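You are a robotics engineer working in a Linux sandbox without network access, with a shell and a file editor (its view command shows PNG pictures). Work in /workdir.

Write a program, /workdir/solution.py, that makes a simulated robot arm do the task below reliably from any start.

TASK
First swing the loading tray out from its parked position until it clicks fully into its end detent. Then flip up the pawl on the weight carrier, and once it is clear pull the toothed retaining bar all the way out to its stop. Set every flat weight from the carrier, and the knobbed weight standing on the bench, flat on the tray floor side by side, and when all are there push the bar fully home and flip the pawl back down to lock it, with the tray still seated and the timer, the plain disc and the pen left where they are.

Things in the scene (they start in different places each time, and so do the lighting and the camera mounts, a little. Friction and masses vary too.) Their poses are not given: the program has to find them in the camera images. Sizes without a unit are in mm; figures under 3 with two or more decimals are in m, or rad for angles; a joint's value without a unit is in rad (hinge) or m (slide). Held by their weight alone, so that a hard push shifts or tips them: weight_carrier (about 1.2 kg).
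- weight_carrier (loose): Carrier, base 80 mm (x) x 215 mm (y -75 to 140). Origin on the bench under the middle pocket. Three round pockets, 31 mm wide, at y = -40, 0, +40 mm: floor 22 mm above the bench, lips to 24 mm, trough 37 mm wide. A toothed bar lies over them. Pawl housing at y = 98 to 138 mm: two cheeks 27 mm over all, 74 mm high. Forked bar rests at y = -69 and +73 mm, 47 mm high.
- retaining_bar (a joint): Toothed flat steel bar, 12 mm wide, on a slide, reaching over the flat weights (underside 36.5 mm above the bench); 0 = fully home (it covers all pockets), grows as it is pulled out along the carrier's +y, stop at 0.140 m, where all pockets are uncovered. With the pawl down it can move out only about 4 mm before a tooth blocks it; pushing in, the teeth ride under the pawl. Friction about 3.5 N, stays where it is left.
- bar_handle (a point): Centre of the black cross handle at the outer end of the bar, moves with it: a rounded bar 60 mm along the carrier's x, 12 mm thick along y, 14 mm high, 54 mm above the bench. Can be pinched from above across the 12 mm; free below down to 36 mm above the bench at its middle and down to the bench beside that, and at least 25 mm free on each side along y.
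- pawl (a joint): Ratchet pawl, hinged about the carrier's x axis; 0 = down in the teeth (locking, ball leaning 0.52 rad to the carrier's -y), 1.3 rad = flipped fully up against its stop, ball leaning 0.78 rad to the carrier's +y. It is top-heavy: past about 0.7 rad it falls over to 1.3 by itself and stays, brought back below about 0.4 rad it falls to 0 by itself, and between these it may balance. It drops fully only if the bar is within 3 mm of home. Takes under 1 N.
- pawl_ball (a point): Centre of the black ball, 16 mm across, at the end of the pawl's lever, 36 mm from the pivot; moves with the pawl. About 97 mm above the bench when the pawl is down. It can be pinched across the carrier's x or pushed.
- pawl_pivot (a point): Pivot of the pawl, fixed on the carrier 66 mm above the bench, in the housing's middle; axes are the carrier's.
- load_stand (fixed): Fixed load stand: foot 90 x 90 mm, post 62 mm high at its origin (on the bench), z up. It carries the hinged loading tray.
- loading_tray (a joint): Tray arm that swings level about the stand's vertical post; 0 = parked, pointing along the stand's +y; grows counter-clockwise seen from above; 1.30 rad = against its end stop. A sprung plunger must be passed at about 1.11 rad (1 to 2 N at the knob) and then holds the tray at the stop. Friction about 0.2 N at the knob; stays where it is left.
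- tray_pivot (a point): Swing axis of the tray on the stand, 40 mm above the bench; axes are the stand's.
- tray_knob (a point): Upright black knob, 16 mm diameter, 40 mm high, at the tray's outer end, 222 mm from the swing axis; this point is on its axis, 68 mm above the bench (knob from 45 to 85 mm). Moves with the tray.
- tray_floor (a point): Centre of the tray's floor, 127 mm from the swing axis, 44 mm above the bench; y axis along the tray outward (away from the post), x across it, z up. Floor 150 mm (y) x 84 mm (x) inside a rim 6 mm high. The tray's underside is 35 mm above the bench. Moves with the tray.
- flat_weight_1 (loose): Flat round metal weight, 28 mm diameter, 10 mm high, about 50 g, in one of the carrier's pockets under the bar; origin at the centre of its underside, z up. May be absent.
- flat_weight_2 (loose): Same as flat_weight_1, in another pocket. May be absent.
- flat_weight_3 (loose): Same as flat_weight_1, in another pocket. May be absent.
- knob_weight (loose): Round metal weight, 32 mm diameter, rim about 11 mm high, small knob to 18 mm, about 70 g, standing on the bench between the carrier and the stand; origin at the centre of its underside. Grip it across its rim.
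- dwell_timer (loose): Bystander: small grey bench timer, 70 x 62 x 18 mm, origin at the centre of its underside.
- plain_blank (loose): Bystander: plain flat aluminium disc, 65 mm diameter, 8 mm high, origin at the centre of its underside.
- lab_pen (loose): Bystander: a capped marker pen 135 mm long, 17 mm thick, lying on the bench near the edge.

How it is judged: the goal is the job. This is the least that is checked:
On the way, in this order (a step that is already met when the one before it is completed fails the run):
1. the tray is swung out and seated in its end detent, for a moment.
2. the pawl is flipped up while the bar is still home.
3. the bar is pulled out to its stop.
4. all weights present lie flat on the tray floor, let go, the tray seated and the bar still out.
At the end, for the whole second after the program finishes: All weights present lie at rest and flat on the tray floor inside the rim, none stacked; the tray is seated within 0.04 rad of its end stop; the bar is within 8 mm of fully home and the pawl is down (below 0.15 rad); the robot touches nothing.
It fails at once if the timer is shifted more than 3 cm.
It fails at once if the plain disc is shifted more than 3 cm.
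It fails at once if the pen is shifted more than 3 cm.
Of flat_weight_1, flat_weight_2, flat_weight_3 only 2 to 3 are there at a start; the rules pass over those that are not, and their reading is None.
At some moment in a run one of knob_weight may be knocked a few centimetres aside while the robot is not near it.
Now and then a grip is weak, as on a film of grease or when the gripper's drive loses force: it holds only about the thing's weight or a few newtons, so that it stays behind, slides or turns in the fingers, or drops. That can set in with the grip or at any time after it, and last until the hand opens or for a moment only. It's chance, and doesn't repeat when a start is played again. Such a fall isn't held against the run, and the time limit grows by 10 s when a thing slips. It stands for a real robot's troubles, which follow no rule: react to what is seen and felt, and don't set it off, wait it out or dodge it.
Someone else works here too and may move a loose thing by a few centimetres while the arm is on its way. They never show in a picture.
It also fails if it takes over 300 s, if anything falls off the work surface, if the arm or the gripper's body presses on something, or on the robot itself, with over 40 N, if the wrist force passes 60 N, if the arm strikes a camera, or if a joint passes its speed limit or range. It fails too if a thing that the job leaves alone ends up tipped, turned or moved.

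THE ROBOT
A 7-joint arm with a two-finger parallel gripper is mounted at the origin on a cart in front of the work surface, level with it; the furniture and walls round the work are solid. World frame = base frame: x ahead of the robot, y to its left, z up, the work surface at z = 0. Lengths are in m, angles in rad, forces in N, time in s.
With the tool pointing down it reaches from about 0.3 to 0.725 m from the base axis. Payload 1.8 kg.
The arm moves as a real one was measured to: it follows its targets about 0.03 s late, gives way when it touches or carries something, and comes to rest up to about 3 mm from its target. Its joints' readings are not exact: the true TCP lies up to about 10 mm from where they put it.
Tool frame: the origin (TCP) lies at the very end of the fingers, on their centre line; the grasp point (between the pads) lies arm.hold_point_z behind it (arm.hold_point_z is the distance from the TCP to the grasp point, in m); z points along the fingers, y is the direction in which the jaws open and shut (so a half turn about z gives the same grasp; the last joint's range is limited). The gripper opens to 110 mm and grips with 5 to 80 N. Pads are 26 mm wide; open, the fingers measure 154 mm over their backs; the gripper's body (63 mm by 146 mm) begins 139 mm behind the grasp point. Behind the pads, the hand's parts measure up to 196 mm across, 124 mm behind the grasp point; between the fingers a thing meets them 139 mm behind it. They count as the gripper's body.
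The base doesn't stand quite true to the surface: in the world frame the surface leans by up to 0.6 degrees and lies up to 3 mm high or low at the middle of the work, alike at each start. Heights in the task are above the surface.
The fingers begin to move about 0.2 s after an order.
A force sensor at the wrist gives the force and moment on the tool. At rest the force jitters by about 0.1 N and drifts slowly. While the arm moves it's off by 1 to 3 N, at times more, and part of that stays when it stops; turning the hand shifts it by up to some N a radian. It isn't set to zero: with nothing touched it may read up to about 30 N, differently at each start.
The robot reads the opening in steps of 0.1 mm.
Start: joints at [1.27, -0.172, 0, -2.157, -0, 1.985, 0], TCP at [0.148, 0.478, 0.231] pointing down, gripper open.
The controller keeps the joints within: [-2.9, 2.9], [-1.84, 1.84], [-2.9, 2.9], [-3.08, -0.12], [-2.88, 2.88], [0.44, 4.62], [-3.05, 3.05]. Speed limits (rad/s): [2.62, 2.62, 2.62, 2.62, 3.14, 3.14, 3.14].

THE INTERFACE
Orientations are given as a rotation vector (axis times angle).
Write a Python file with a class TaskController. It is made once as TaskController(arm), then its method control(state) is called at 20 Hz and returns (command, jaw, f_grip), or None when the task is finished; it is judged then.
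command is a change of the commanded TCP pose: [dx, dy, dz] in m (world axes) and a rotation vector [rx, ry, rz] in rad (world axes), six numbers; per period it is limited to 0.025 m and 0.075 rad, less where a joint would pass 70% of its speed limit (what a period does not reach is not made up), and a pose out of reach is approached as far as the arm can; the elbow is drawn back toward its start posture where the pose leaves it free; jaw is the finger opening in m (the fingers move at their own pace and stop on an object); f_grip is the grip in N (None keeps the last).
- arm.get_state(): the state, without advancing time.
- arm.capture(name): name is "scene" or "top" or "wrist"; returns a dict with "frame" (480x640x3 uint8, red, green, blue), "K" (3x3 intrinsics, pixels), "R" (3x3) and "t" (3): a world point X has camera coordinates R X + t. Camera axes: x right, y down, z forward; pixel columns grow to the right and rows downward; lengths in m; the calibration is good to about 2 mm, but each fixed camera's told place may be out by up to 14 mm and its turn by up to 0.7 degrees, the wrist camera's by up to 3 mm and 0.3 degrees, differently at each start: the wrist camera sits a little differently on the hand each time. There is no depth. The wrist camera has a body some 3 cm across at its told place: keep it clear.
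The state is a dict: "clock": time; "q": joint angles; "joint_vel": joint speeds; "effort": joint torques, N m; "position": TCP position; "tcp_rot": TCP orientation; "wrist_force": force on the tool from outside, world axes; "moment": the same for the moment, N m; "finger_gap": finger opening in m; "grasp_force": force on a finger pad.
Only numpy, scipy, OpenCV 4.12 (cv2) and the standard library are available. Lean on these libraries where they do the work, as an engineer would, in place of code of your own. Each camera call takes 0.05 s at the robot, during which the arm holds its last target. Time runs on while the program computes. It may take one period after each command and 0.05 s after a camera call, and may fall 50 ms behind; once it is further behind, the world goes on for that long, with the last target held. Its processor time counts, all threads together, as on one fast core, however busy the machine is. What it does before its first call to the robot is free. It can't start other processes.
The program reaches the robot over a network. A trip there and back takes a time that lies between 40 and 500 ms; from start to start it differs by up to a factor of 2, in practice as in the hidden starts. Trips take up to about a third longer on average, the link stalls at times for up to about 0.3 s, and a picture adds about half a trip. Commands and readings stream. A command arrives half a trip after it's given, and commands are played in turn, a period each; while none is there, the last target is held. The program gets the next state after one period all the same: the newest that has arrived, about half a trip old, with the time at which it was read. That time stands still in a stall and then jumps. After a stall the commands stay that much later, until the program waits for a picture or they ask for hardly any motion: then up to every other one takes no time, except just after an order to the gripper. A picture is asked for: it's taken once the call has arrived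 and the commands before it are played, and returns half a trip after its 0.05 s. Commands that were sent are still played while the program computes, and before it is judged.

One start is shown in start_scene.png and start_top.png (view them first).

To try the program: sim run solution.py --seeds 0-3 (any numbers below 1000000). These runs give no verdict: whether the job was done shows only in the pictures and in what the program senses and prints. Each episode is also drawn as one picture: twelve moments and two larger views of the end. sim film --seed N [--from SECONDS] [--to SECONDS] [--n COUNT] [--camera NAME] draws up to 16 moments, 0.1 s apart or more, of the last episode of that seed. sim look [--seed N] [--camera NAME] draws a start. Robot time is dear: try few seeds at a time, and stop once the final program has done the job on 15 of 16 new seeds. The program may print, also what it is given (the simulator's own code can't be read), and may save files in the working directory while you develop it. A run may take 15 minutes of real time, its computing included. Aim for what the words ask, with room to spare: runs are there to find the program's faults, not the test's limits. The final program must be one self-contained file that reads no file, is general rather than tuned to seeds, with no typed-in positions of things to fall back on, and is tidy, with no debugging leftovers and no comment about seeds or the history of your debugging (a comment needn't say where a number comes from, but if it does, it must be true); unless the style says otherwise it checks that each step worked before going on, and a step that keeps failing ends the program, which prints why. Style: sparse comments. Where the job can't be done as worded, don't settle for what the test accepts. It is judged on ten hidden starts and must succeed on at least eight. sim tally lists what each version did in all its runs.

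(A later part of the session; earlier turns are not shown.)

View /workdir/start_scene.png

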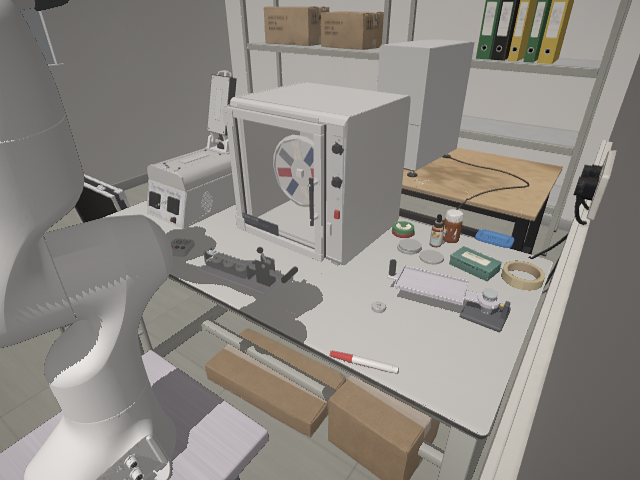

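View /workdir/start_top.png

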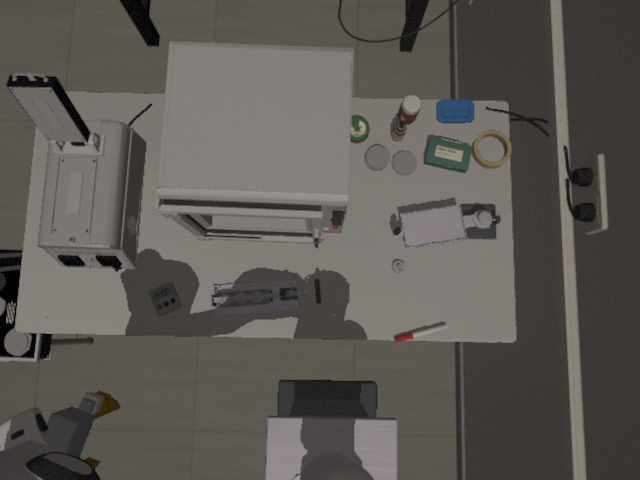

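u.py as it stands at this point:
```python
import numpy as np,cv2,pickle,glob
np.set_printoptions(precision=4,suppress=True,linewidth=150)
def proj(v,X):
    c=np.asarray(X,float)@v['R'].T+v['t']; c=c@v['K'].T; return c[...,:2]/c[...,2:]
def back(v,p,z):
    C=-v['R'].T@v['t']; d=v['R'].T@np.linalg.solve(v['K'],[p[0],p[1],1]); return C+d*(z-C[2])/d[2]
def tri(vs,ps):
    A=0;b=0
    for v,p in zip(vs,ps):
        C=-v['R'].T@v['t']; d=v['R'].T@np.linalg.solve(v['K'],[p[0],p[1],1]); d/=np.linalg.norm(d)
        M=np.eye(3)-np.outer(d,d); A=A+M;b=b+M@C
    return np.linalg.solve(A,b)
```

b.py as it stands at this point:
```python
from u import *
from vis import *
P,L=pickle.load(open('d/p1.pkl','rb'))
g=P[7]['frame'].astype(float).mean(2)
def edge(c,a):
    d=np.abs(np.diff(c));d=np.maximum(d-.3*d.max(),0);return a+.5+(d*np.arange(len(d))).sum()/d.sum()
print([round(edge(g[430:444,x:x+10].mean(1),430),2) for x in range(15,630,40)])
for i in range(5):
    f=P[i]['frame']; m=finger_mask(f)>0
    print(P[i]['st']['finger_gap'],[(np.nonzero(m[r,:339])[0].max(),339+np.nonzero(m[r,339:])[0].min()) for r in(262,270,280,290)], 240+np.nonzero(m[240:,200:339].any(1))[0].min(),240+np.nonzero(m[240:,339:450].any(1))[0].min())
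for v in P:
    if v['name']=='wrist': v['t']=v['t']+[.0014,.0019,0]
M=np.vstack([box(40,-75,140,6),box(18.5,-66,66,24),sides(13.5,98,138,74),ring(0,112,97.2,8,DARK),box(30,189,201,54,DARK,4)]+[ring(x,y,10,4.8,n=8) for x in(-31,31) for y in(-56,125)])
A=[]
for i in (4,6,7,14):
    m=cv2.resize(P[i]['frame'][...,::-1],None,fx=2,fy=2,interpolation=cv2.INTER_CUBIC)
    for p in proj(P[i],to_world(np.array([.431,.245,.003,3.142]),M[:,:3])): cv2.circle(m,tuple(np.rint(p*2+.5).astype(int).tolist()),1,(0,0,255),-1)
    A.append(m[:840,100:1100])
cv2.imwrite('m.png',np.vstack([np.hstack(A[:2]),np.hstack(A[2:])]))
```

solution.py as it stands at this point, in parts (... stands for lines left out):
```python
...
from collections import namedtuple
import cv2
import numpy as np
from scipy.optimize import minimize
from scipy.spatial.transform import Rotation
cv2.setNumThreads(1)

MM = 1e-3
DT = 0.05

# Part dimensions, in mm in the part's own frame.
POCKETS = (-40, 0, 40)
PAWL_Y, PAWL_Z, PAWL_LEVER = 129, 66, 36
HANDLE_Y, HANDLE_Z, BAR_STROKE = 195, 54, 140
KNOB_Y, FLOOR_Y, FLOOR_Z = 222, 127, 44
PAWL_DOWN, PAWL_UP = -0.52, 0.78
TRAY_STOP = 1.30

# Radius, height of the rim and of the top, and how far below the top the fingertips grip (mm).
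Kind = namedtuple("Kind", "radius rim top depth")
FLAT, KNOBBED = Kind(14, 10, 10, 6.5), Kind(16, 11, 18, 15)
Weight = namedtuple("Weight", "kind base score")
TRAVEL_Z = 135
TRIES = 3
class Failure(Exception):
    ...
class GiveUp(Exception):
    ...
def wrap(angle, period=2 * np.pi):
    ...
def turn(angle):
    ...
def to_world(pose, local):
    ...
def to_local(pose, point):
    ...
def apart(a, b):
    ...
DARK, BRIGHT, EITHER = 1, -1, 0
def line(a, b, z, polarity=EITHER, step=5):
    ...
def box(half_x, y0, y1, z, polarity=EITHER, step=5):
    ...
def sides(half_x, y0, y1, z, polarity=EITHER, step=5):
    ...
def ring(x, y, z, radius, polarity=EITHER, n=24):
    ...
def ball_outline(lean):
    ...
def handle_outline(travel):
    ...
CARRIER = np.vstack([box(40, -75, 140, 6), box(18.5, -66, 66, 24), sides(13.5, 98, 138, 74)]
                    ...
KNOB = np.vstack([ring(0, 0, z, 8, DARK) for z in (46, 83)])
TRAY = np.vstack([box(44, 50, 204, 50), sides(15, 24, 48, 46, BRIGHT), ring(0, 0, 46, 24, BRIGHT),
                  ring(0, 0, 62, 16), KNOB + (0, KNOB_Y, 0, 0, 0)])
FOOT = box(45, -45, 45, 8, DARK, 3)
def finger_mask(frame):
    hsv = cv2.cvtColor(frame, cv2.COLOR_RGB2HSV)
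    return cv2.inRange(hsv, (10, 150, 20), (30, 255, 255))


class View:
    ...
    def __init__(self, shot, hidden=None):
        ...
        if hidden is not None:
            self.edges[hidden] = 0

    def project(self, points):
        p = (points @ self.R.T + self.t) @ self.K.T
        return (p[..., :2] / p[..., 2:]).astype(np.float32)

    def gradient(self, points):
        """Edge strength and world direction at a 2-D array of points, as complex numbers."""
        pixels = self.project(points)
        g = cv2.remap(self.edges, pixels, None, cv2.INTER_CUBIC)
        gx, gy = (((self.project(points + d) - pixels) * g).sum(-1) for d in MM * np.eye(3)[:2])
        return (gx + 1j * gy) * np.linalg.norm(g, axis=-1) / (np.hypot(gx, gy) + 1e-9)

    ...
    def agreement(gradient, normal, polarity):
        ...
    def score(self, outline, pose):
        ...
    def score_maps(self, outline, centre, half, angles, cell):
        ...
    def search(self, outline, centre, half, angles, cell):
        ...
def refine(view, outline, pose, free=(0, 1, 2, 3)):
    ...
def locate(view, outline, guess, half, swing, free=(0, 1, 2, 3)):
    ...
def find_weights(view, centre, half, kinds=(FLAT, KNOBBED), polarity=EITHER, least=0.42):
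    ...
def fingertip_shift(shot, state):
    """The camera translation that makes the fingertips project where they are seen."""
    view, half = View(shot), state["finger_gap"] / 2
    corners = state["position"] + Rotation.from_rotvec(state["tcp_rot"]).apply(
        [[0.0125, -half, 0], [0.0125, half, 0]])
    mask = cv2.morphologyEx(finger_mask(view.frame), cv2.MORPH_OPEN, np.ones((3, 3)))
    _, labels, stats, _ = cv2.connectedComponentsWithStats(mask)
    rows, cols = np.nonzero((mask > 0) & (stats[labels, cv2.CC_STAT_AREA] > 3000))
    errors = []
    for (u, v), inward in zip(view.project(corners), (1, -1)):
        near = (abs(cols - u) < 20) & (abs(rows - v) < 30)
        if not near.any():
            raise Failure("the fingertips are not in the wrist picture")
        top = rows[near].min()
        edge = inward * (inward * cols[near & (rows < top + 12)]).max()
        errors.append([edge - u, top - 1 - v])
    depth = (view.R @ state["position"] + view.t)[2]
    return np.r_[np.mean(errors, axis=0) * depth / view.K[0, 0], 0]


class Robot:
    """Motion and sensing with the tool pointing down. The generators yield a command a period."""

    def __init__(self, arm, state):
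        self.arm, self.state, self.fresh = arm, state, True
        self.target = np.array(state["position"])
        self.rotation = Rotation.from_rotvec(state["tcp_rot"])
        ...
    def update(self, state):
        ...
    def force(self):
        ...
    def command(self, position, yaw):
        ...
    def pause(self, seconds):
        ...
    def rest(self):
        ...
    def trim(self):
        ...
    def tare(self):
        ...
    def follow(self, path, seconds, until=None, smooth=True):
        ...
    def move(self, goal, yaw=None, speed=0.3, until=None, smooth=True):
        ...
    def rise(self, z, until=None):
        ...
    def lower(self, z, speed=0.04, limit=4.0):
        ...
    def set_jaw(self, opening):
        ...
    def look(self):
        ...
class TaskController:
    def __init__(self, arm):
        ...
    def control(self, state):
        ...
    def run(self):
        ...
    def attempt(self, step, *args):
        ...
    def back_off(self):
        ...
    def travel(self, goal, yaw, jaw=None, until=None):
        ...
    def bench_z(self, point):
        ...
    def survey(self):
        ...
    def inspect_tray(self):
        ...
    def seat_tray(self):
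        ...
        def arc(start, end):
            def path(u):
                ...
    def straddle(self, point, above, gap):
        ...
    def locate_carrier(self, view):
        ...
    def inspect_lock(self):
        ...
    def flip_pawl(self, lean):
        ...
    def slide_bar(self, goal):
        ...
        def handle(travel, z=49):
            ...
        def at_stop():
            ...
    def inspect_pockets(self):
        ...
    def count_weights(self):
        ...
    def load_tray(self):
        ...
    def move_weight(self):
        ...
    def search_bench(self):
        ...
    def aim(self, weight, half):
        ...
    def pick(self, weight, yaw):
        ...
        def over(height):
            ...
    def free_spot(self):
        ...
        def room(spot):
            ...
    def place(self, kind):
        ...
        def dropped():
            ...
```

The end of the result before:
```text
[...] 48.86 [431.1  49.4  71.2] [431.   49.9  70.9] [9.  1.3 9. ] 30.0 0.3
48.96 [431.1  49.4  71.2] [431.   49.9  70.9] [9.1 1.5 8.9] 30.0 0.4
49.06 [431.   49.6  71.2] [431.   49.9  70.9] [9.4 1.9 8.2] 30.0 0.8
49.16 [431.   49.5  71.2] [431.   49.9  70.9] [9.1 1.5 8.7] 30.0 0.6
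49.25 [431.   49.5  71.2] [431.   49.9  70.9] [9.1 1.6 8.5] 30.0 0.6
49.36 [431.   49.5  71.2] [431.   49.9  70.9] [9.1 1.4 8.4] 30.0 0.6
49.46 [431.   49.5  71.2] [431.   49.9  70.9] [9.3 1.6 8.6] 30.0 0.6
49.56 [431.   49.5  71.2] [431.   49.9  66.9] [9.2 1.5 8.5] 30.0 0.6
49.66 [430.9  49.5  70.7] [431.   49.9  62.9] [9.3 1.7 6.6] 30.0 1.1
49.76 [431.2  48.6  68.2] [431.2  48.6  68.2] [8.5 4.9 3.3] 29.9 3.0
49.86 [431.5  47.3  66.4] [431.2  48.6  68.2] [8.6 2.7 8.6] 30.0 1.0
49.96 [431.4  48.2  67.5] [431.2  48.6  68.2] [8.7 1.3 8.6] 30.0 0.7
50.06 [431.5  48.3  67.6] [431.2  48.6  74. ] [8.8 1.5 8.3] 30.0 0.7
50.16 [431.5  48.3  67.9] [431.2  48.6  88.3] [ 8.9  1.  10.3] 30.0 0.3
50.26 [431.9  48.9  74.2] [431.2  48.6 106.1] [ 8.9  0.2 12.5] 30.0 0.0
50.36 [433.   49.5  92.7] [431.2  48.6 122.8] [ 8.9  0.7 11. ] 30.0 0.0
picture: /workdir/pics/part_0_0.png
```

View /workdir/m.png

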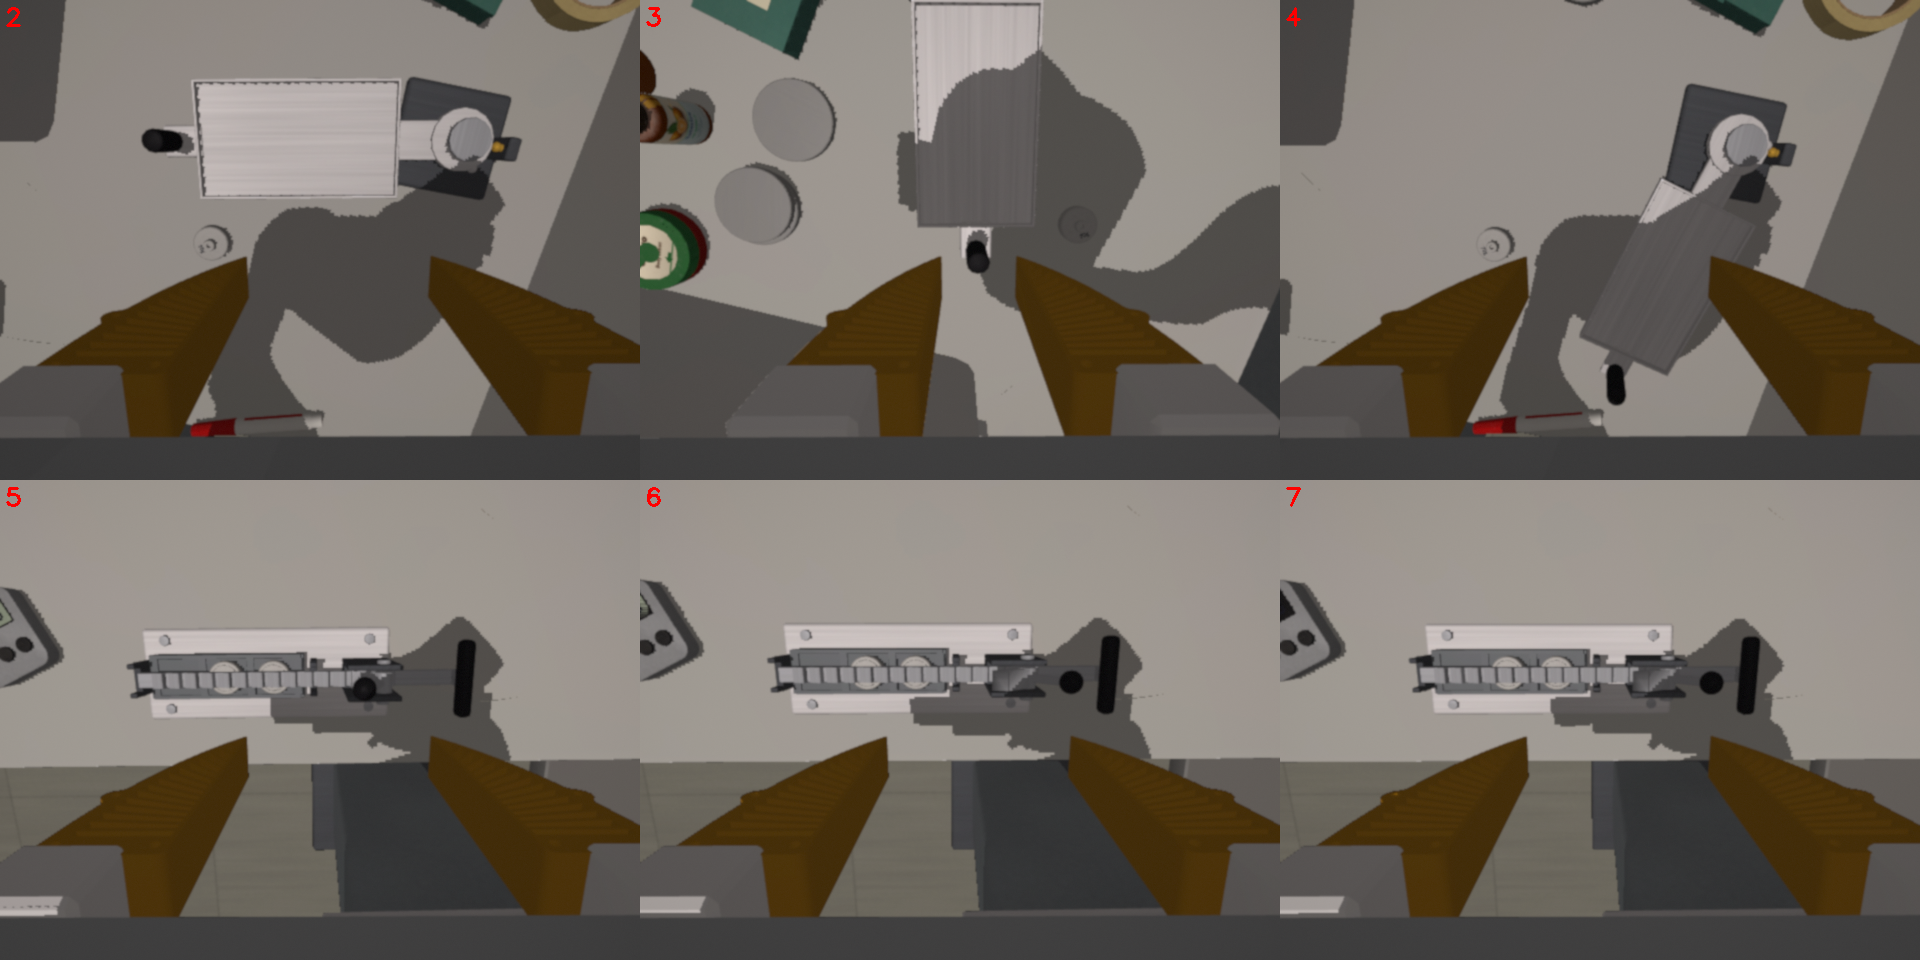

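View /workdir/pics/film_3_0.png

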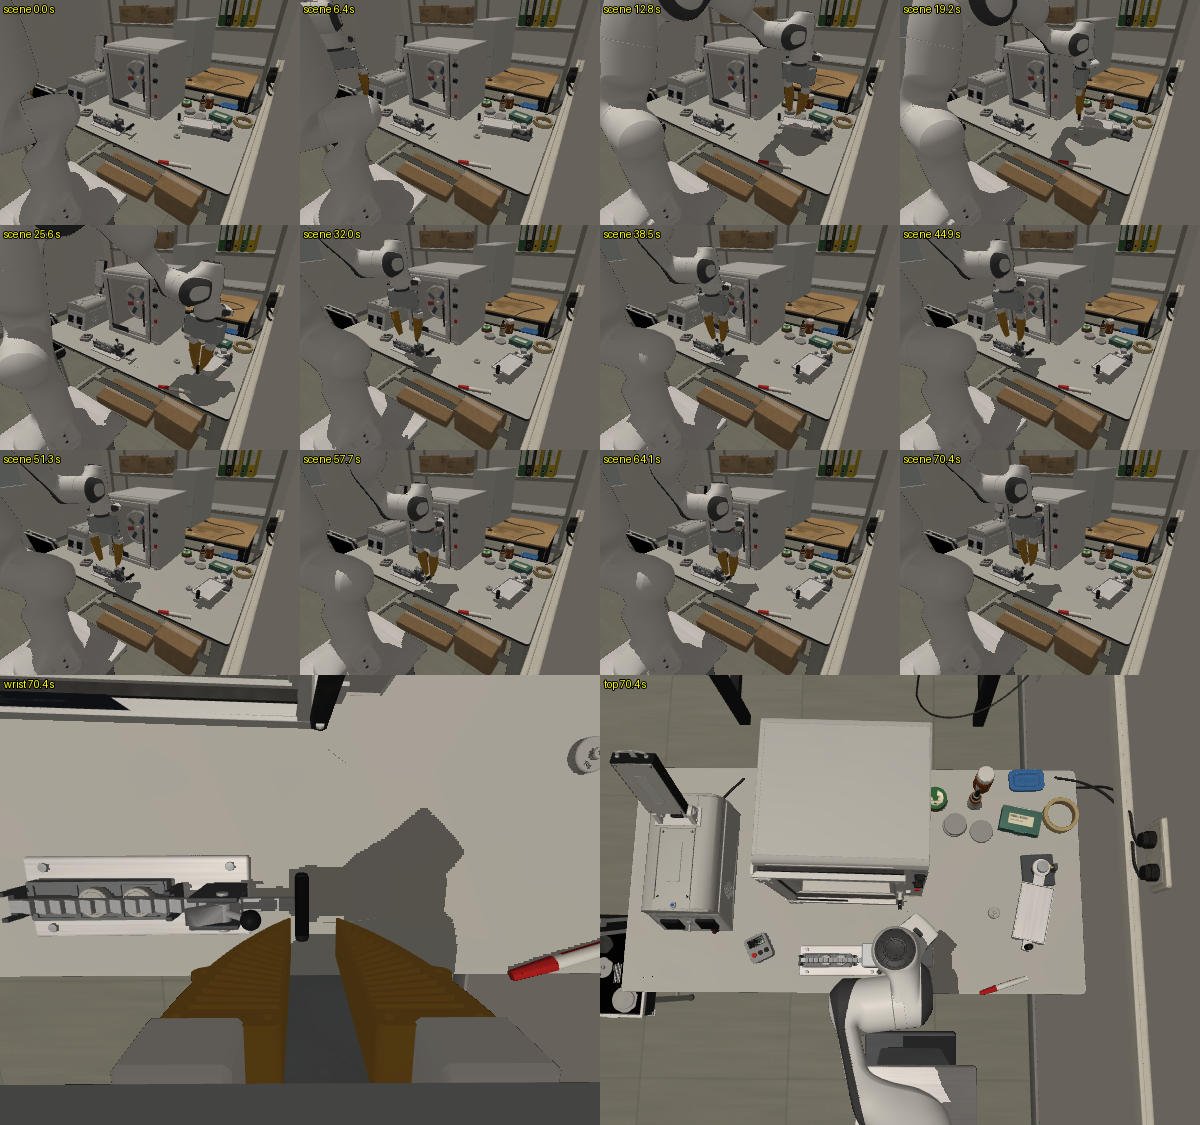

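```bash
cd /workdir; cat > b.py <<'E'
from u import *
o=pickle.load(open(glob.glob('d/p0*')[0],'rb'))
def T(n,a,b):
    a=np.array(a)/1.5;b=(np.array(b)-(960,0))/1.5;X=tri([o['top'],o['scene']],[a,b]);print(n,X,(proj(o['top'],X)-a).round(1))
T('cab top front right',(530,292),(1452,160));T('cab top back right',(535,63),(1568,128));T('cab knob',(512,318),(1466,208))
T('plug near',(890,308),(1840,248));T('plug tip',(876,308),(1826,246));T('door top right',(490,318),(1445,176));T('rail',(853,330),(1830,330))
def fk(q):
    a=[0,0,0,.0825,-.0825,0,.088];d=[.333,0,.316,0,.384,0,0];al=np.array([0,-1,1,1,-1,1,1])*np.pi/2;M=np.eye(4);R=[]
    for i in range(7):
        c,s,ca,sa=np.cos(q[i]),np.sin(q[i]),np.cos(al[i]),np.sin(al[i])
        M=M@np.array([[c,-s,0,a[i]],[s*ca,c*ca,-sa,-sa*d[i]],[s*sa,c*sa,ca,ca*d[i]],[0,0,0,1]]);R.append(M)
    return R
P,L=pickle.load(open('d/r6929.pkl','rb'));st=P[3]['st'];F=fk(st['q'])
print(st['position'],'j6',F[4][:3,3],'bulge',(F[4]@[0,.12,0,1])[:3],'j7',F[6][:3,3])
E
python3 b.py
```

View /workdir/pics/part_0_0.png

```text
cab top front right [ 0.6088 -0.0017  0.4067] [-7.7  5.8]
cab top back right [ 0.9198 -0.026   0.4004] [-0.1  0. ]
cab knob [ 0.6043 -0.      0.3325] [ 2.  -1.5]
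plug near [ 0.6112 -0.4867  0.3434] [ 1.9 -0.4]
plug tip [ 0.612  -0.4714  0.3423] [ 2.9 -0.7]
door top right [0.5955 0.0292 0.3792] [ 1.9 -1.5]
rail [ 0.6019 -0.4914  0.2447] [ 6.3 -1.5]
[ 0.6345 -0.1209  0.117 ] j6 [ 0.5487 -0.1032  0.4654] bulge [0.5736 0.0141 0.4655] j7 [ 0.6348 -0.1215  0.4653]
```

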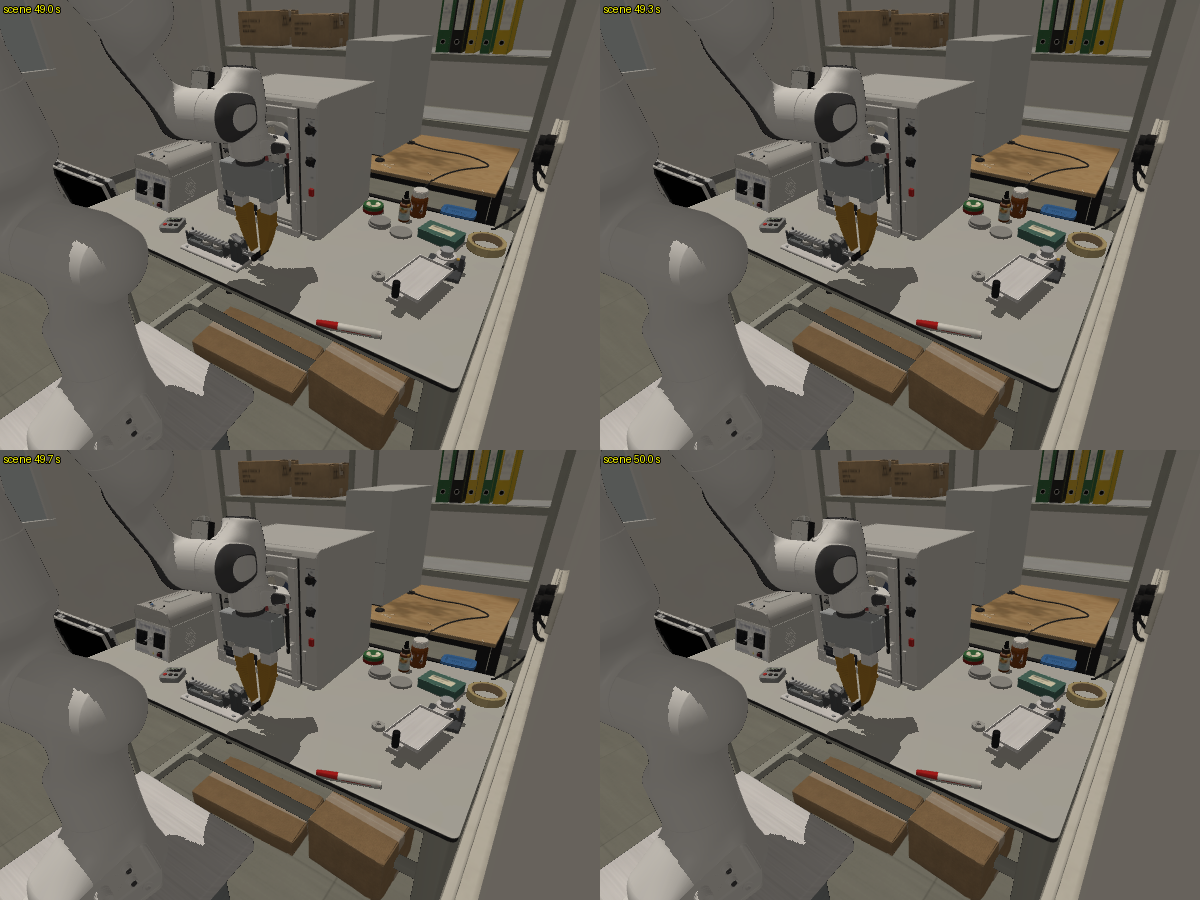

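```bash
cd /workdir; python3 - <<'E'
s=open('solution.py').read()
s=s[:s.index("class Robot:")]
s=s.replace("= 129, 66, 36","= 130.5, 66, 36")
s=s.replace("TRIES = 3\n","""TRIES = 3
# Low over the bench beyond this x and y (m), an upright wrist comes close to the cabinet.
CRAMPED = (0.54, -0.21)
""")
s+='''def attitude(yaw, pitch=0.0, roll=0.0):
    """The tool points down, its x axis at yaw; pitch leans the wrist to its x, roll to its y."""
    return np.array([wrap(yaw), pitch, roll])


class Robot:
    """Motion and sensing. The generators yield one command per period."""

    def __init__(self, arm, state):
        self.arm, self.state, self.fresh = arm, state, True
        self.target = np.array(state["position"])
        self.rotation = Rotation.from_rotvec(state["tcp_rot"])
        self.attitude = wrap(self.rotation.as_euler("ZYX") - (0, 0, np.pi))
        self.jaw, self.grip = 0.11, 30.0
        self.camera_shift = np.zeros(3)

    def update(self, state):
        self.fresh, self.state = state["clock"] > self.state["clock"], state

    def force(self):
        """In tool axes, in which the sensor's offset is steadiest."""
        return Rotation.from_rotvec(self.state["tcp_rot"]).inv().apply(self.state["wrist_force"])

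    def command(self, position, angles):
        rotation = Rotation.from_euler("ZYX", angles + (0, 0, np.pi))
        change = np.r_[position - self.target, (rotation * self.rotation.inv()).as_rotvec()]
        self.target, self.rotation, self.attitude = position, rotation, angles
        return change

    def pause(self, seconds):
        while seconds > DT / 2:
            yield np.zeros(6)
            seconds -= DT * self.fresh

    def rest(self):
        yield from self.pause(0.2)
        for _ in range(10):
            before = self.state["position"]
            yield from self.pause(2 * DT)
            position = self.state["position"]
            if np.abs(position - before).max() < 0.3 * MM and np.abs(position - self.target).max() < 4 * MM:
                return

    def trim(self):
        """Take out the tracking error; only for use when nothing is touched."""
        for _ in range(2):
            yield from self.rest()
            error = self.target - self.state["position"]
            if np.abs(error).max() < 0.6 * MM:
                return
            yield np.r_[error.clip(-5 * MM, 5 * MM), 0, 0, 0]

    def tare(self):
        yield from self.rest()
        readings = [self.force()]
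        for _ in range(2):
            yield from self.pause(DT)
            readings.append(self.force())
        return np.median(readings, axis=0)

    def follow(self, path, seconds, until=None, smooth=True):
        """Run along path(0..1) -> (position, attitude); True if until() cut the motion short."""
        steps = int(np.ceil(seconds * (1.5 if smooth else 1) / DT))
        zero = self.force()
        for u in np.linspace(0, 1, steps + 1)[1:]:
            yield self.command(*path(u * u * (3 - 2 * u) if smooth else u))
            while not smooth and not self.fresh:
                yield np.zeros(6)
            if until and until():
                return True
            if np.linalg.norm(self.force() - zero) > 22:
                raise Failure("the hand ran into something")
        return False

    def move(self, goal, angles=None, speed=0.3, until=None, smooth=True):
        start, first = self.target, self.attitude
        swing = np.zeros(3) if angles is None else angles - first
        length, angle = np.linalg.norm(goal - start), np.linalg.norm(swing * (1, 2, 2))
        seconds = max(length / speed, 1.4 * np.sqrt(length), angle / 1.2, 0.5 * np.sqrt(angle))
        return (yield from self.follow(lambda u: (start + u * (goal - start), first + u * swing),
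                                       seconds, until, smooth))

    def rise(self, z, until=None):
        return (yield from self.move(np.r_[self.target[:2], max(z, self.target[2])], until=until))

    def lower(self, z, speed=0.035, limit=4.0):
        """Go down until something is felt. Returns the height of the contact, or None."""
        zero = yield from self.tare()
        pressed = [False]

        def touching():
            pressed.append(zero[2] - self.force()[2] > limit)
            return all(pressed[-2:])

        if (yield from self.move(np.r_[self.target[:2], z], None, speed, touching, smooth=False)):
            contact = self.state["position"][2]
            yield self.command(np.r_[self.target[:2], contact], self.attitude)
            return contact
        return None

    def set_jaw(self, opening):
        if self.jaw != opening * MM:
            self.jaw = opening * MM
            yield from self.pause(0.45)
        for _ in range(30):
            before = self.state["finger_gap"]
            yield from self.pause(2 * DT)
            gap = self.state["finger_gap"]
            if abs(gap - self.jaw) < MM or abs(gap - before) < 0.3 * MM and self.state["grasp_force"] > 0.1:
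                break
        return gap / MM

    def look(self):
        yield from self.rest()
        shot = self.arm.capture("wrist")
        fingers = cv2.dilate(finger_mask(shot["frame"]), np.ones((7, 7))) > 0
        return View(dict(shot, t=shot["t"] + self.camera_shift), fingers)


class TaskController:
    def __init__(self, arm):
        self.arm, self.robot = arm, None
        self.job = self.run()
        self.carrier = self.tray = self.stand_yaw = None
        self.pawl, self.bar = PAWL_DOWN, 0.0
        self.flat_count = 0
        self.in_pockets, self.on_tray = [], []
        self.lost_at = None

    def control(self, state):
        self.robot = self.robot or Robot(self.arm, state)
        self.robot.update(state)
        try:
            return next(self.job), self.robot.jaw, self.robot.grip
        except GiveUp as reason:
            print(f"Stopped: {reason}")
        except StopIteration:
            print(f"Done: tray seated, {len(self.on_tray)} weights on it, bar home, pawl down")
        return None

    def run(self):
        yield from self.attempt(self.survey)
        yield from self.attempt(self.seat_tray)
        yield from self.attempt(self.flip_pawl, PAWL_UP)
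        yield from self.attempt(self.slide_bar, BAR_STROKE)
        yield from self.attempt(self.count_weights)
        while len(self.on_tray) <= self.flat_count:
            yield from self.attempt(self.move_weight, len(self.on_tray) + 1)
        yield from self.attempt(self.slide_bar, 0)
        yield from self.attempt(self.flip_pawl, PAWL_DOWN)

    def attempt(self, step, *args):
        for _ in range(TRIES):
            try:
                return (yield from step(*args))
            except Failure as failure:
                reason = f"{step.__name__}: {failure}"
                print(f"{self.robot.state['clock']:.0f} s, {reason}")
                yield from self.back_off()
        raise GiveUp(f"{reason} ({TRIES} tries)")

    def back_off(self):
        robot = self.robot
        give = (robot.state["position"] - robot.target).clip(-0.014, 0.014)
        yield robot.command(robot.target + give, robot.attitude)
        yield from robot.rest()
        try:
            yield from robot.rise(TRAVEL_Z * MM)
        except Failure as failure:
            raise GiveUp(f"{failure} while backing off") from None

    def travel(self, goal, angles, jaw=None, until=None):
        """Up, across above the pawl and the knob, and down; True if until() cut it short."""
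        robot = self.robot
        height = self.bench_z(goal) + TRAVEL_Z * MM
        if (yield from robot.rise(height - 10 * MM, until)):
            return True
        if jaw:
            robot.jaw = jaw * MM
        for point in (np.r_[goal[:2], max(goal[2], height - 10 * MM)], goal):
            if (yield from robot.move(point, angles, until=until)):
                return True
        if jaw:
            yield from robot.set_jaw(jaw)
        return False

    def straddle(self, point, above):
        """Bring the open fingers down on either side of a part."""
        yield from self.robot.move(point + (0, 0, above * MM))
        yield from self.robot.trim()
        if (yield from self.robot.lower(point[2])) is not None:
            raise Failure("a finger landed on something")

    def bench_z(self, point):
        return np.average([self.carrier[2], self.tray[2]],
                          weights=[apart(point, self.tray), apart(point, self.carrier)])

    def survey(self):
        yield from self.robot.set_jaw(110)
        self.robot.camera_shift = fingertip_shift(self.arm.capture("wrist"), self.robot.state)
        view = View(self.arm.capture("top"))
        reach_centre, reach_half = np.array([0.53, 0, 0]), (0.25, 0.55)
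        locked = np.vstack([CARRIER, ball_outline(PAWL_DOWN), handle_outline(0)])
        poses = []
        for name, outline in (("carrier", locked), ("tray", TRAY)):
            pose = view.search(outline[::2], reach_centre, reach_half, np.arange(0, 2 * np.pi, 0.03), 2.5 * MM)
            pose, score = refine(view, outline, pose, (0, 1, 3))
            if score < 0.15:
                raise Failure(f"the {name} is not in the top picture")
            poses.append(pose)
        self.carrier, self.tray = poses

    def inspect_tray(self):
        """Updates the tray's pose and load, and returns its angle on the stand."""
        first = self.stand_yaw is None
        yield from self.travel(to_world(self.tray, (-70 if first else -40, 110, TRAVEL_Z)),
                               attitude(self.tray[3]), 110)
        view = yield from self.robot.look()
        tray, score = locate(view, TRAY, self.tray, 0.05 if first else 0.012, 0.06)
        if score < 0.35:
            tray, score = locate(view, TRAY, self.tray, 0.05, TRAY_STOP)
        if score < 0.27:
            raise Failure("the tray is not in the wrist picture")
        self.tray = tray
        if first:
            foot = view.search(FOOT, tray, 3 * MM, tray[3] + np.arange(-0.9, 0.3, 0.02), MM)
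            foot, score = refine(view, FOOT, foot)
            if score < 0.3:
                raise Failure("the stand's foot is not in the wrist picture")
            self.stand_yaw = foot[3]
        self.on_tray = []
        # Of two weights that overlap, the partly hidden one lies on the floor.
        for weight in find_weights(view, to_world(tray, (0, FLOOR_Y, FLOOR_Z)), 0.08)[::-1]:
            radius = weight.kind.radius
            inside = (abs(to_local(tray, weight.base)[:2] - (0, FLOOR_Y)) + radius < (43, 76)).all()
            if inside and all(apart(weight.base, w.base) > (radius + w.kind.radius - 1) * MM for w in self.on_tray):
                self.on_tray.append(weight)
        return wrap(tray[3] - self.stand_yaw)

    def seat_tray(self):
        """Lead the knob round between the fingers, the wrist leaning away from the cabinet."""
        robot, lean = self.robot, 0.3
        yield from self.inspect_tray()

        def at_knob(yaw, z=66):
            return to_world(np.r_[self.tray[:3], yaw], (0, KNOB_Y, z)), attitude(yaw - np.pi / 2, lean)

        start = wrap(self.tray[3])
        stop = start + wrap(self.stand_yaw + TRAY_STOP - start)
        near, beyond = max(start, stop - 0.05), stop + 0.09
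        yield from self.travel(*at_knob(start, 125), 45)
        yield from self.straddle(at_knob(start)[0], 33)
        yield from robot.set_jaw(20)
        yield from robot.follow(lambda u: at_knob(start + u * (near - start)), (near - start) / 0.5)
        zero = yield from robot.tare()
        yield from robot.follow(lambda u: at_knob(near + u * (beyond - near)), 2.0,
                                lambda: (zero - robot.force())[1] > 4, smooth=False)
        yield from robot.set_jaw(45)
        self.tray[3] = stop
        angle = yield from self.inspect_tray()
        if angle < TRAY_STOP - 0.035:
            raise Failure(f"the tray stands at {angle:.2f} rad")

    def locate_carrier(self, view):
        pose, score = locate(view, CARRIER, self.carrier, 0.05, 0.06)
        if score < 0.4:
            pose, score = locate(view, CARRIER, self.carrier, 0.08, 0.6)
        if score < 0.25:
            raise Failure("the carrier is not in the wrist picture")
        return pose

    def inspect_lock(self):
        """Updates the carrier's pose, the pawl's lean and the bar's travel."""
        yield from self.travel(to_world(self.carrier, (40, 90 + 0.4 * self.bar, TRAVEL_Z)),
                               attitude(self.carrier[3] - np.pi), 110)
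        view = yield from self.robot.look()
        pose = self.locate_carrier(view)
        for _ in range(2):
            ball, lean = max((view.score(ball_outline(a), pose), a) for a in np.arange(-0.7, 0.96, 0.02))
            handle, bar = max((view.score(handle_outline(d), pose), d) for d in np.arange(-8, 149, 0.5))
            pose, _ = refine(view, np.vstack([CARRIER, ball_outline(lean), handle_outline(bar)]), pose)
        self.carrier = pose
        if min(ball, handle) < 0.25:
            raise Failure("the pawl's ball or the bar's handle is not in the wrist picture")
        self.pawl, self.bar = lean, bar

    def flip_pawl(self, lean):
        """Push the ball over its balance with the inside of one finger."""
        robot, opening, way = self.robot, 56, np.sign(lean)
        yield from self.inspect_lock()
        if self.bar > (6 if lean == PAWL_UP else 3):
            yield from self.slide_bar(0)
        lead = way * (opening / 2 - 8)
        start = PAWL_Y + PAWL_LEVER * np.sin(self.pawl) - way * 9 + lead
        end = PAWL_Y + PAWL_LEVER * np.sin(lean) - way * 8 + lead
        yield from self.travel(to_world(self.carrier, (0, start, 125)), attitude(self.carrier[3] - np.pi), opening)
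        yield from self.straddle(to_world(self.carrier, (0, start, 88)), 25)
        zero = yield from robot.tare()
        yield from robot.move(to_world(self.carrier, (0, end, 88)), None, 0.035,
                              lambda: way * (zero - robot.force())[1] > 4, smooth=False)
        yield from robot.rest()
        yield from self.inspect_lock()
        if way * (lean - self.pawl) > (0.25 if lean == PAWL_UP else 0.12):
            raise Failure(f"the pawl stands at {self.pawl - PAWL_DOWN:.2f} rad")

    def slide_bar(self, goal):
        """Lead the handle between the fingers until the stop is felt, leaning clear of the ball."""
        robot, way = self.robot, 1 if goal else -1
        yield from self.inspect_lock()
        if goal and self.pawl < PAWL_UP - 0.25:
            yield from self.flip_pawl(PAWL_UP)

        def handle(travel, z=48):
            return to_world(self.carrier, (0, HANDLE_Y + travel - 2, z))

        def resistance():
            return way * (zero - robot.force())[1]

        def at_stop():
            drag.append(resistance())
            return drag[-1] > 9 or len(drag) > 8 and drag[-1] > max(np.median(drag), 3) + 2

        yield from self.travel(handle(self.bar + 2, 125), attitude(self.carrier[3] - np.pi, roll=0.3), 28)
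        yield from self.straddle(handle(self.bar + 2), 30)
        zero, drag = (yield from robot.tare()), []
        yield from robot.set_jaw(17)
        if way * (goal - self.bar) > 8:
            yield from robot.move(handle(goal - way * 6), None, 0.08, lambda: resistance() > 10)
        yield from robot.move(handle(goal + way * 14), None, 0.01, at_stop, smooth=False)
        yield from robot.set_jaw(28)
        self.bar = goal
        yield from self.inspect_lock()
        if way * (goal - self.bar) > 3:
            raise Failure(f"the bar stands {self.bar:.0f} mm out")

    def inspect_pockets(self):
        yield from self.travel(to_world(self.carrier, (0, 50, 125)), attitude(self.carrier[3] - np.pi / 2), 110)
        view = yield from self.robot.look()
        self.carrier = self.locate_carrier(view)
        self.in_pockets = [weight for y in POCKETS for weight in
                           find_weights(view, to_world(self.carrier, (0, y, 22)), 0.016, [FLAT], BRIGHT)[:1]]

    def count_weights(self):
        yield from self.inspect_pockets()
        self.flat_count = len(self.in_pockets)
        if self.flat_count < 2:
            raise Failure(f"only {self.flat_count} flat weights are seen in the carrier")

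    def move_weight(self, wanted):
        """Bring the number of weights on the tray up to wanted."""
        if self.in_pockets:
            yield from self.inspect_pockets()
        weight = self.in_pockets.pop() if self.in_pockets else (yield from self.search_bench(wanted))
        if weight:
            self.lost_at = weight.base
            yield from self.pick(weight)
            yield from self.place(weight.kind)
            if (yield from self.inspect_tray()) < TRAY_STOP - 0.035:
                yield from self.seat_tray()
        if len(self.on_tray) < wanted:
            raise Failure("the weight is not seen flat on the tray")
        self.lost_at = None

    def support(self, point):
        """Height in mm of what a weight at this place would lie on."""
        x, y, _ = to_local(self.tray, point)
        if abs(x) < 46 and abs(y - FLOOR_Y) < 79:
            return FLOOR_Z
        if np.hypot(x, y) < 60:
            return None
        x, y, _ = to_local(self.carrier, point)
        if abs(x) < 20 and -80 < y < 140:
            return 22 if abs(y) < 66 else None
        return 6 if abs(x) < 42 and -77 < y < 142 else 0

    def search_bench(self, wanted):
        """A weight that is still to be moved, or None if it turns out to lie on the tray."""
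        bar_end = to_world(self.carrier, (0, HANDLE_Y + BAR_STROKE, 0))
        between = (2 * bar_end + self.tray[:3]) / 3
        spots = [between, between + (0.04, -0.03, 0)] + [to_world(self.carrier, (0, y, 0)) for y in (300, 150, 0)]
        if self.lost_at is not None:
            spots.insert(0, self.lost_at)
            if apart(self.lost_at, to_world(self.tray, (0, FLOOR_Y, 0))) < 0.15:
                yield from self.inspect_tray()
                if len(self.on_tray) >= wanted:
                    return None
        for spot in spots:
            spot = np.r_[spot[:2], self.bench_z(spot)]
            yield from self.travel(spot + MM * np.array([-35, -35, TRAVEL_Z]), attitude(np.pi / 4), 110)
            view = yield from self.robot.look()
            seen = [w for z in (0, 6, 22, FLOOR_Z) for w in find_weights(view, spot + (0, 0, z * MM), 0.15)
                    if self.support(w.base) == z and 0.3 < np.hypot(*w.base[:2]) < 0.72
                    and all(apart(w.base, other.base) > 10 * MM for other in self.on_tray)
                    and (z == FLOOR_Z or self.support(view.lift(w.base, FLOOR_Z - z)) != FLOOR_Z)]
            if seen:
                return max(seen, key=lambda w: w.score)
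        yield from self.inspect_tray()
        if len(self.on_tray) < wanted:
            raise GiveUp("a weight is nowhere to be seen")
        return None

    def grasp_attitude(self, weight):
        """Turn the jaws to where the fingers have room."""
        if self.support(weight.base) == 22:
            return attitude(self.carrier[3] - np.pi / 2)
        lock = np.vstack([box(18.5, -72, 140, 0), sides(6, 140, HANDLE_Y + self.bar, 0), handle_outline(self.bar)])
        obstacles = [to_world(self.carrier, lock[:, :3]), to_world(self.tray, TRAY[:, :3])]
        obstacles += [w.base + MM * ring(0, 0, 0, w.kind.radius)[:, :3] for w in self.on_tray]
        fingers = [(x, side * (weight.kind.radius + y), 0) for x in (-13, 0, 13) for y in (4, 20) for side in (-1, 1)]

        def merit(yaw):
            room = apart(to_world(np.r_[weight.base, yaw], fingers)[:, None], np.vstack(obstacles)).min()
            return min(room / MM, 20) - abs(yaw - np.pi / 4)

        yaw = max(np.arange(-3, 9) * np.pi / 12, key=merit)
        return attitude(yaw, -0.2 if (weight.base[:2] > CRAMPED).all() else 0)

    def aim(self, weight, half):
        view = yield from self.robot.look()
        seen = find_weights(view, weight.base, half, [weight.kind], least=0.35)
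        if not seen:
            raise Failure("the weight is no longer under the hand")
        return min(seen, key=lambda w: apart(w.base, weight.base))

    def pick(self, weight):
        """Feel for the weight's top with the fingers shut, then grip its rim."""
        robot, kind = self.robot, weight.kind

        def over(height):
            return weight.base + (0, 0, (kind.top + height) * MM)

        yield from self.travel(over(50), self.grasp_attitude(weight), 60)
        weight = yield from self.aim(weight, 0.018)
        yield from robot.set_jaw(0)
        yield from robot.move(over(12))
        top = yield from robot.lower(over(-18)[2], 0.015, 2.5)
        if top is None:
            raise Failure("the weight's top is not felt")
        weight = weight._replace(base=np.r_[weight.base[:2], top - kind.top * MM])
        yield from robot.move(over(4))
        yield from robot.set_jaw(2 * kind.radius + 14)
        weight = yield from self.aim(weight, 0.01)
        yield from robot.move(over(2))
        yield from robot.trim()
        floor = yield from robot.lower(over(-kind.depth)[2], 0.02, 3.0)
        if floor is not None:
            yield from robot.rise(floor + MM)
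        gap = yield from robot.set_jaw(0)
        if abs(gap - 2 * kind.radius) > 5:
            yield from robot.set_jaw(2 * kind.radius + 14)
            raise Failure(f"the fingers shut to {gap:.0f} mm")

    def free_spot(self):
        """The first clear one of four places on the tray, or else the clearest place."""
        taken = np.array([to_local(self.tray, w.base)[:2] for w in self.on_tray]).reshape(-1, 2)

        def room(spot):
            return (abs(taken - spot) - (32, 50)).max(axis=1).min(initial=np.inf)

        places = [(x, FLOOR_Y + y) for y in (-30, 30) for x in (-19, 19)]
        anywhere = [(x, FLOOR_Y + y) for x in (-21, 0, 21) for y in range(-40, 41, 4)]
        return next((spot for spot in places if room(spot) > 0), max(anywhere, key=room))

    def place(self, kind):
        robot = self.robot

        def dropped():
            return robot.state["finger_gap"] < (2 * kind.radius - 8) * MM

        down = to_world(self.tray, (*self.free_spot(), FLOOR_Z + kind.top - kind.depth))
        angles = attitude(self.tray[3], robot.attitude[1])
        lost = yield from self.travel(down + (0, 0, 12 * MM), angles, until=dropped)
        self.lost_at = np.array(robot.state["position"])
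        if lost:
            raise Failure("the weight slipped out of the fingers")
        yield from robot.trim()
        yield from robot.lower(down[2] - 14 * MM, 0.015, 2.5)
        yield from robot.set_jaw(2 * kind.radius + 8)
        yield from robot.rise(down[2] + 20 * MM)
'''
s=s.replace('''    return cv2.inRange(hsv, (10, 150, 20), (30, 255, 255))''','''    return cv2.morphologyEx(cv2.inRange(hsv, (10, 150, 20), (30, 255, 255)), cv2.MORPH_OPEN, np.ones((3, 3)))''')
s=s.replace("cv2.morphologyEx(finger_mask(view.frame), cv2.MORPH_OPEN, np.ones((3, 3)))","finger_mask(view.frame)")
s=s.replace('''    def gradient(self''','''    def lift(self, point, height):
        """The point on the same line of sight that is higher by height (mm)."""
        ray = -self.R.T @ self.t - point
        return point + ray * height * MM / ray[2]

    def gradient(self''')
open('solution.py','w').write(s)
E
cat solution.py dbg_tail.py > dbg.py; time sim run dbg.py --seeds 0; cat $(ls -t d/r*.txt|head -1)
```

```text
seed 0: ran (66.73 s, 6.23 s of it while the program computed)
  peaks (forces smoothed over 0.04 s; joint_speed as a share of its limit): {'wrist_N': 6.83, 'joint_speed': 0.38}; upsets: ['knob_weight knocked at 46.7 s']
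  printed:
    47 s, slide_bar: the pawl's ball or the bar's handle is not in the wrist picture
    50 s, slide_bar: the pawl's ball or the bar's handle is not in the wrist picture
    64 s, slide_bar: the bar stands 46 mm out
    Stopped: slide_bar: the bar stands 46 mm out (3 tries)
    log r6931
seed 0 drawn, picture: /workdir/pics/film_4_0.png
1 run
   0.1 [1] survey (array([0.4363, 0.2436, 0.    , 3.1334]), array([ 0.6858, -0.3408,  0.    ,  0.2389]), array([0.0007, 0.0017, 0.    ]))
   7.5 [2] locate 204 [ 0.6887 -0.3382  0.0058  0.2444] 0.61
   7.5 [2] weights
   7.5 [2] inspect_tray ('0.189', [])
  12.9 [2] lower (None, array([ 0.6349, -0.1228,  0.0756]))
  22.1 [3] locate 204 [ 0.6877 -0.3386  0.0059  1.3572] 0.62
  22.1 [3] weights
  22.1 [3] inspect_tray ('1.302', [])
  25.9 [4] locate 232 [0.4309 0.2451 0.0002 3.1456] 0.62
  25.9 [4] inspect_lock pawl -0.02 bar 0.5
  29.2 [4] lower (None, array([0.4304, 0.1214, 0.1006]))
  33.6 [5] locate 232 [0.4308 0.2457 0.0006 3.1438] 0.62
  33.6 [5] inspect_lock pawl 1.34 bar 0.5
  34.5 [6] locate 232 [ 0.4306  0.2466 -0.0007  3.1441] 0.61
  34.5 [6] inspect_lock pawl 1.40 bar 2.0
  38.7 [6] lower (None, array([0.4301, 0.0499, 0.0506]))
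  47.2 [7] locate 232 [0.4316 0.1959 0.0086 3.152 ] 0.19
  47.2 [7] locate 232 [ 0.4293  0.1661 -0.0025  3.1483] 0.30
  49.9 [8] locate 232 [ 0.431   0.1105 -0.002   3.1471] 0.49
  51.8 [9] locate 232 [ 0.431   0.1002 -0.003   3.1491] 0.56
  51.8 [9] inspect_lock pawl 1.42 bar 4.5
  55.6 [9] lower (None, array([ 0.4312, -0.0989,  0.048 ]))
  63.7 [10] locate 232 [ 0.4319  0.0487 -0.003   3.1503] 0.22
  63.7 [10] locate 232 [ 0.4324  0.0183 -0.0032  3.1439] 0.32
  63.7 [10] inspect_lock pawl -0.12 bar 46.5

real	1m4.275s
user	0m0.029s
sys	0m0.008s
```

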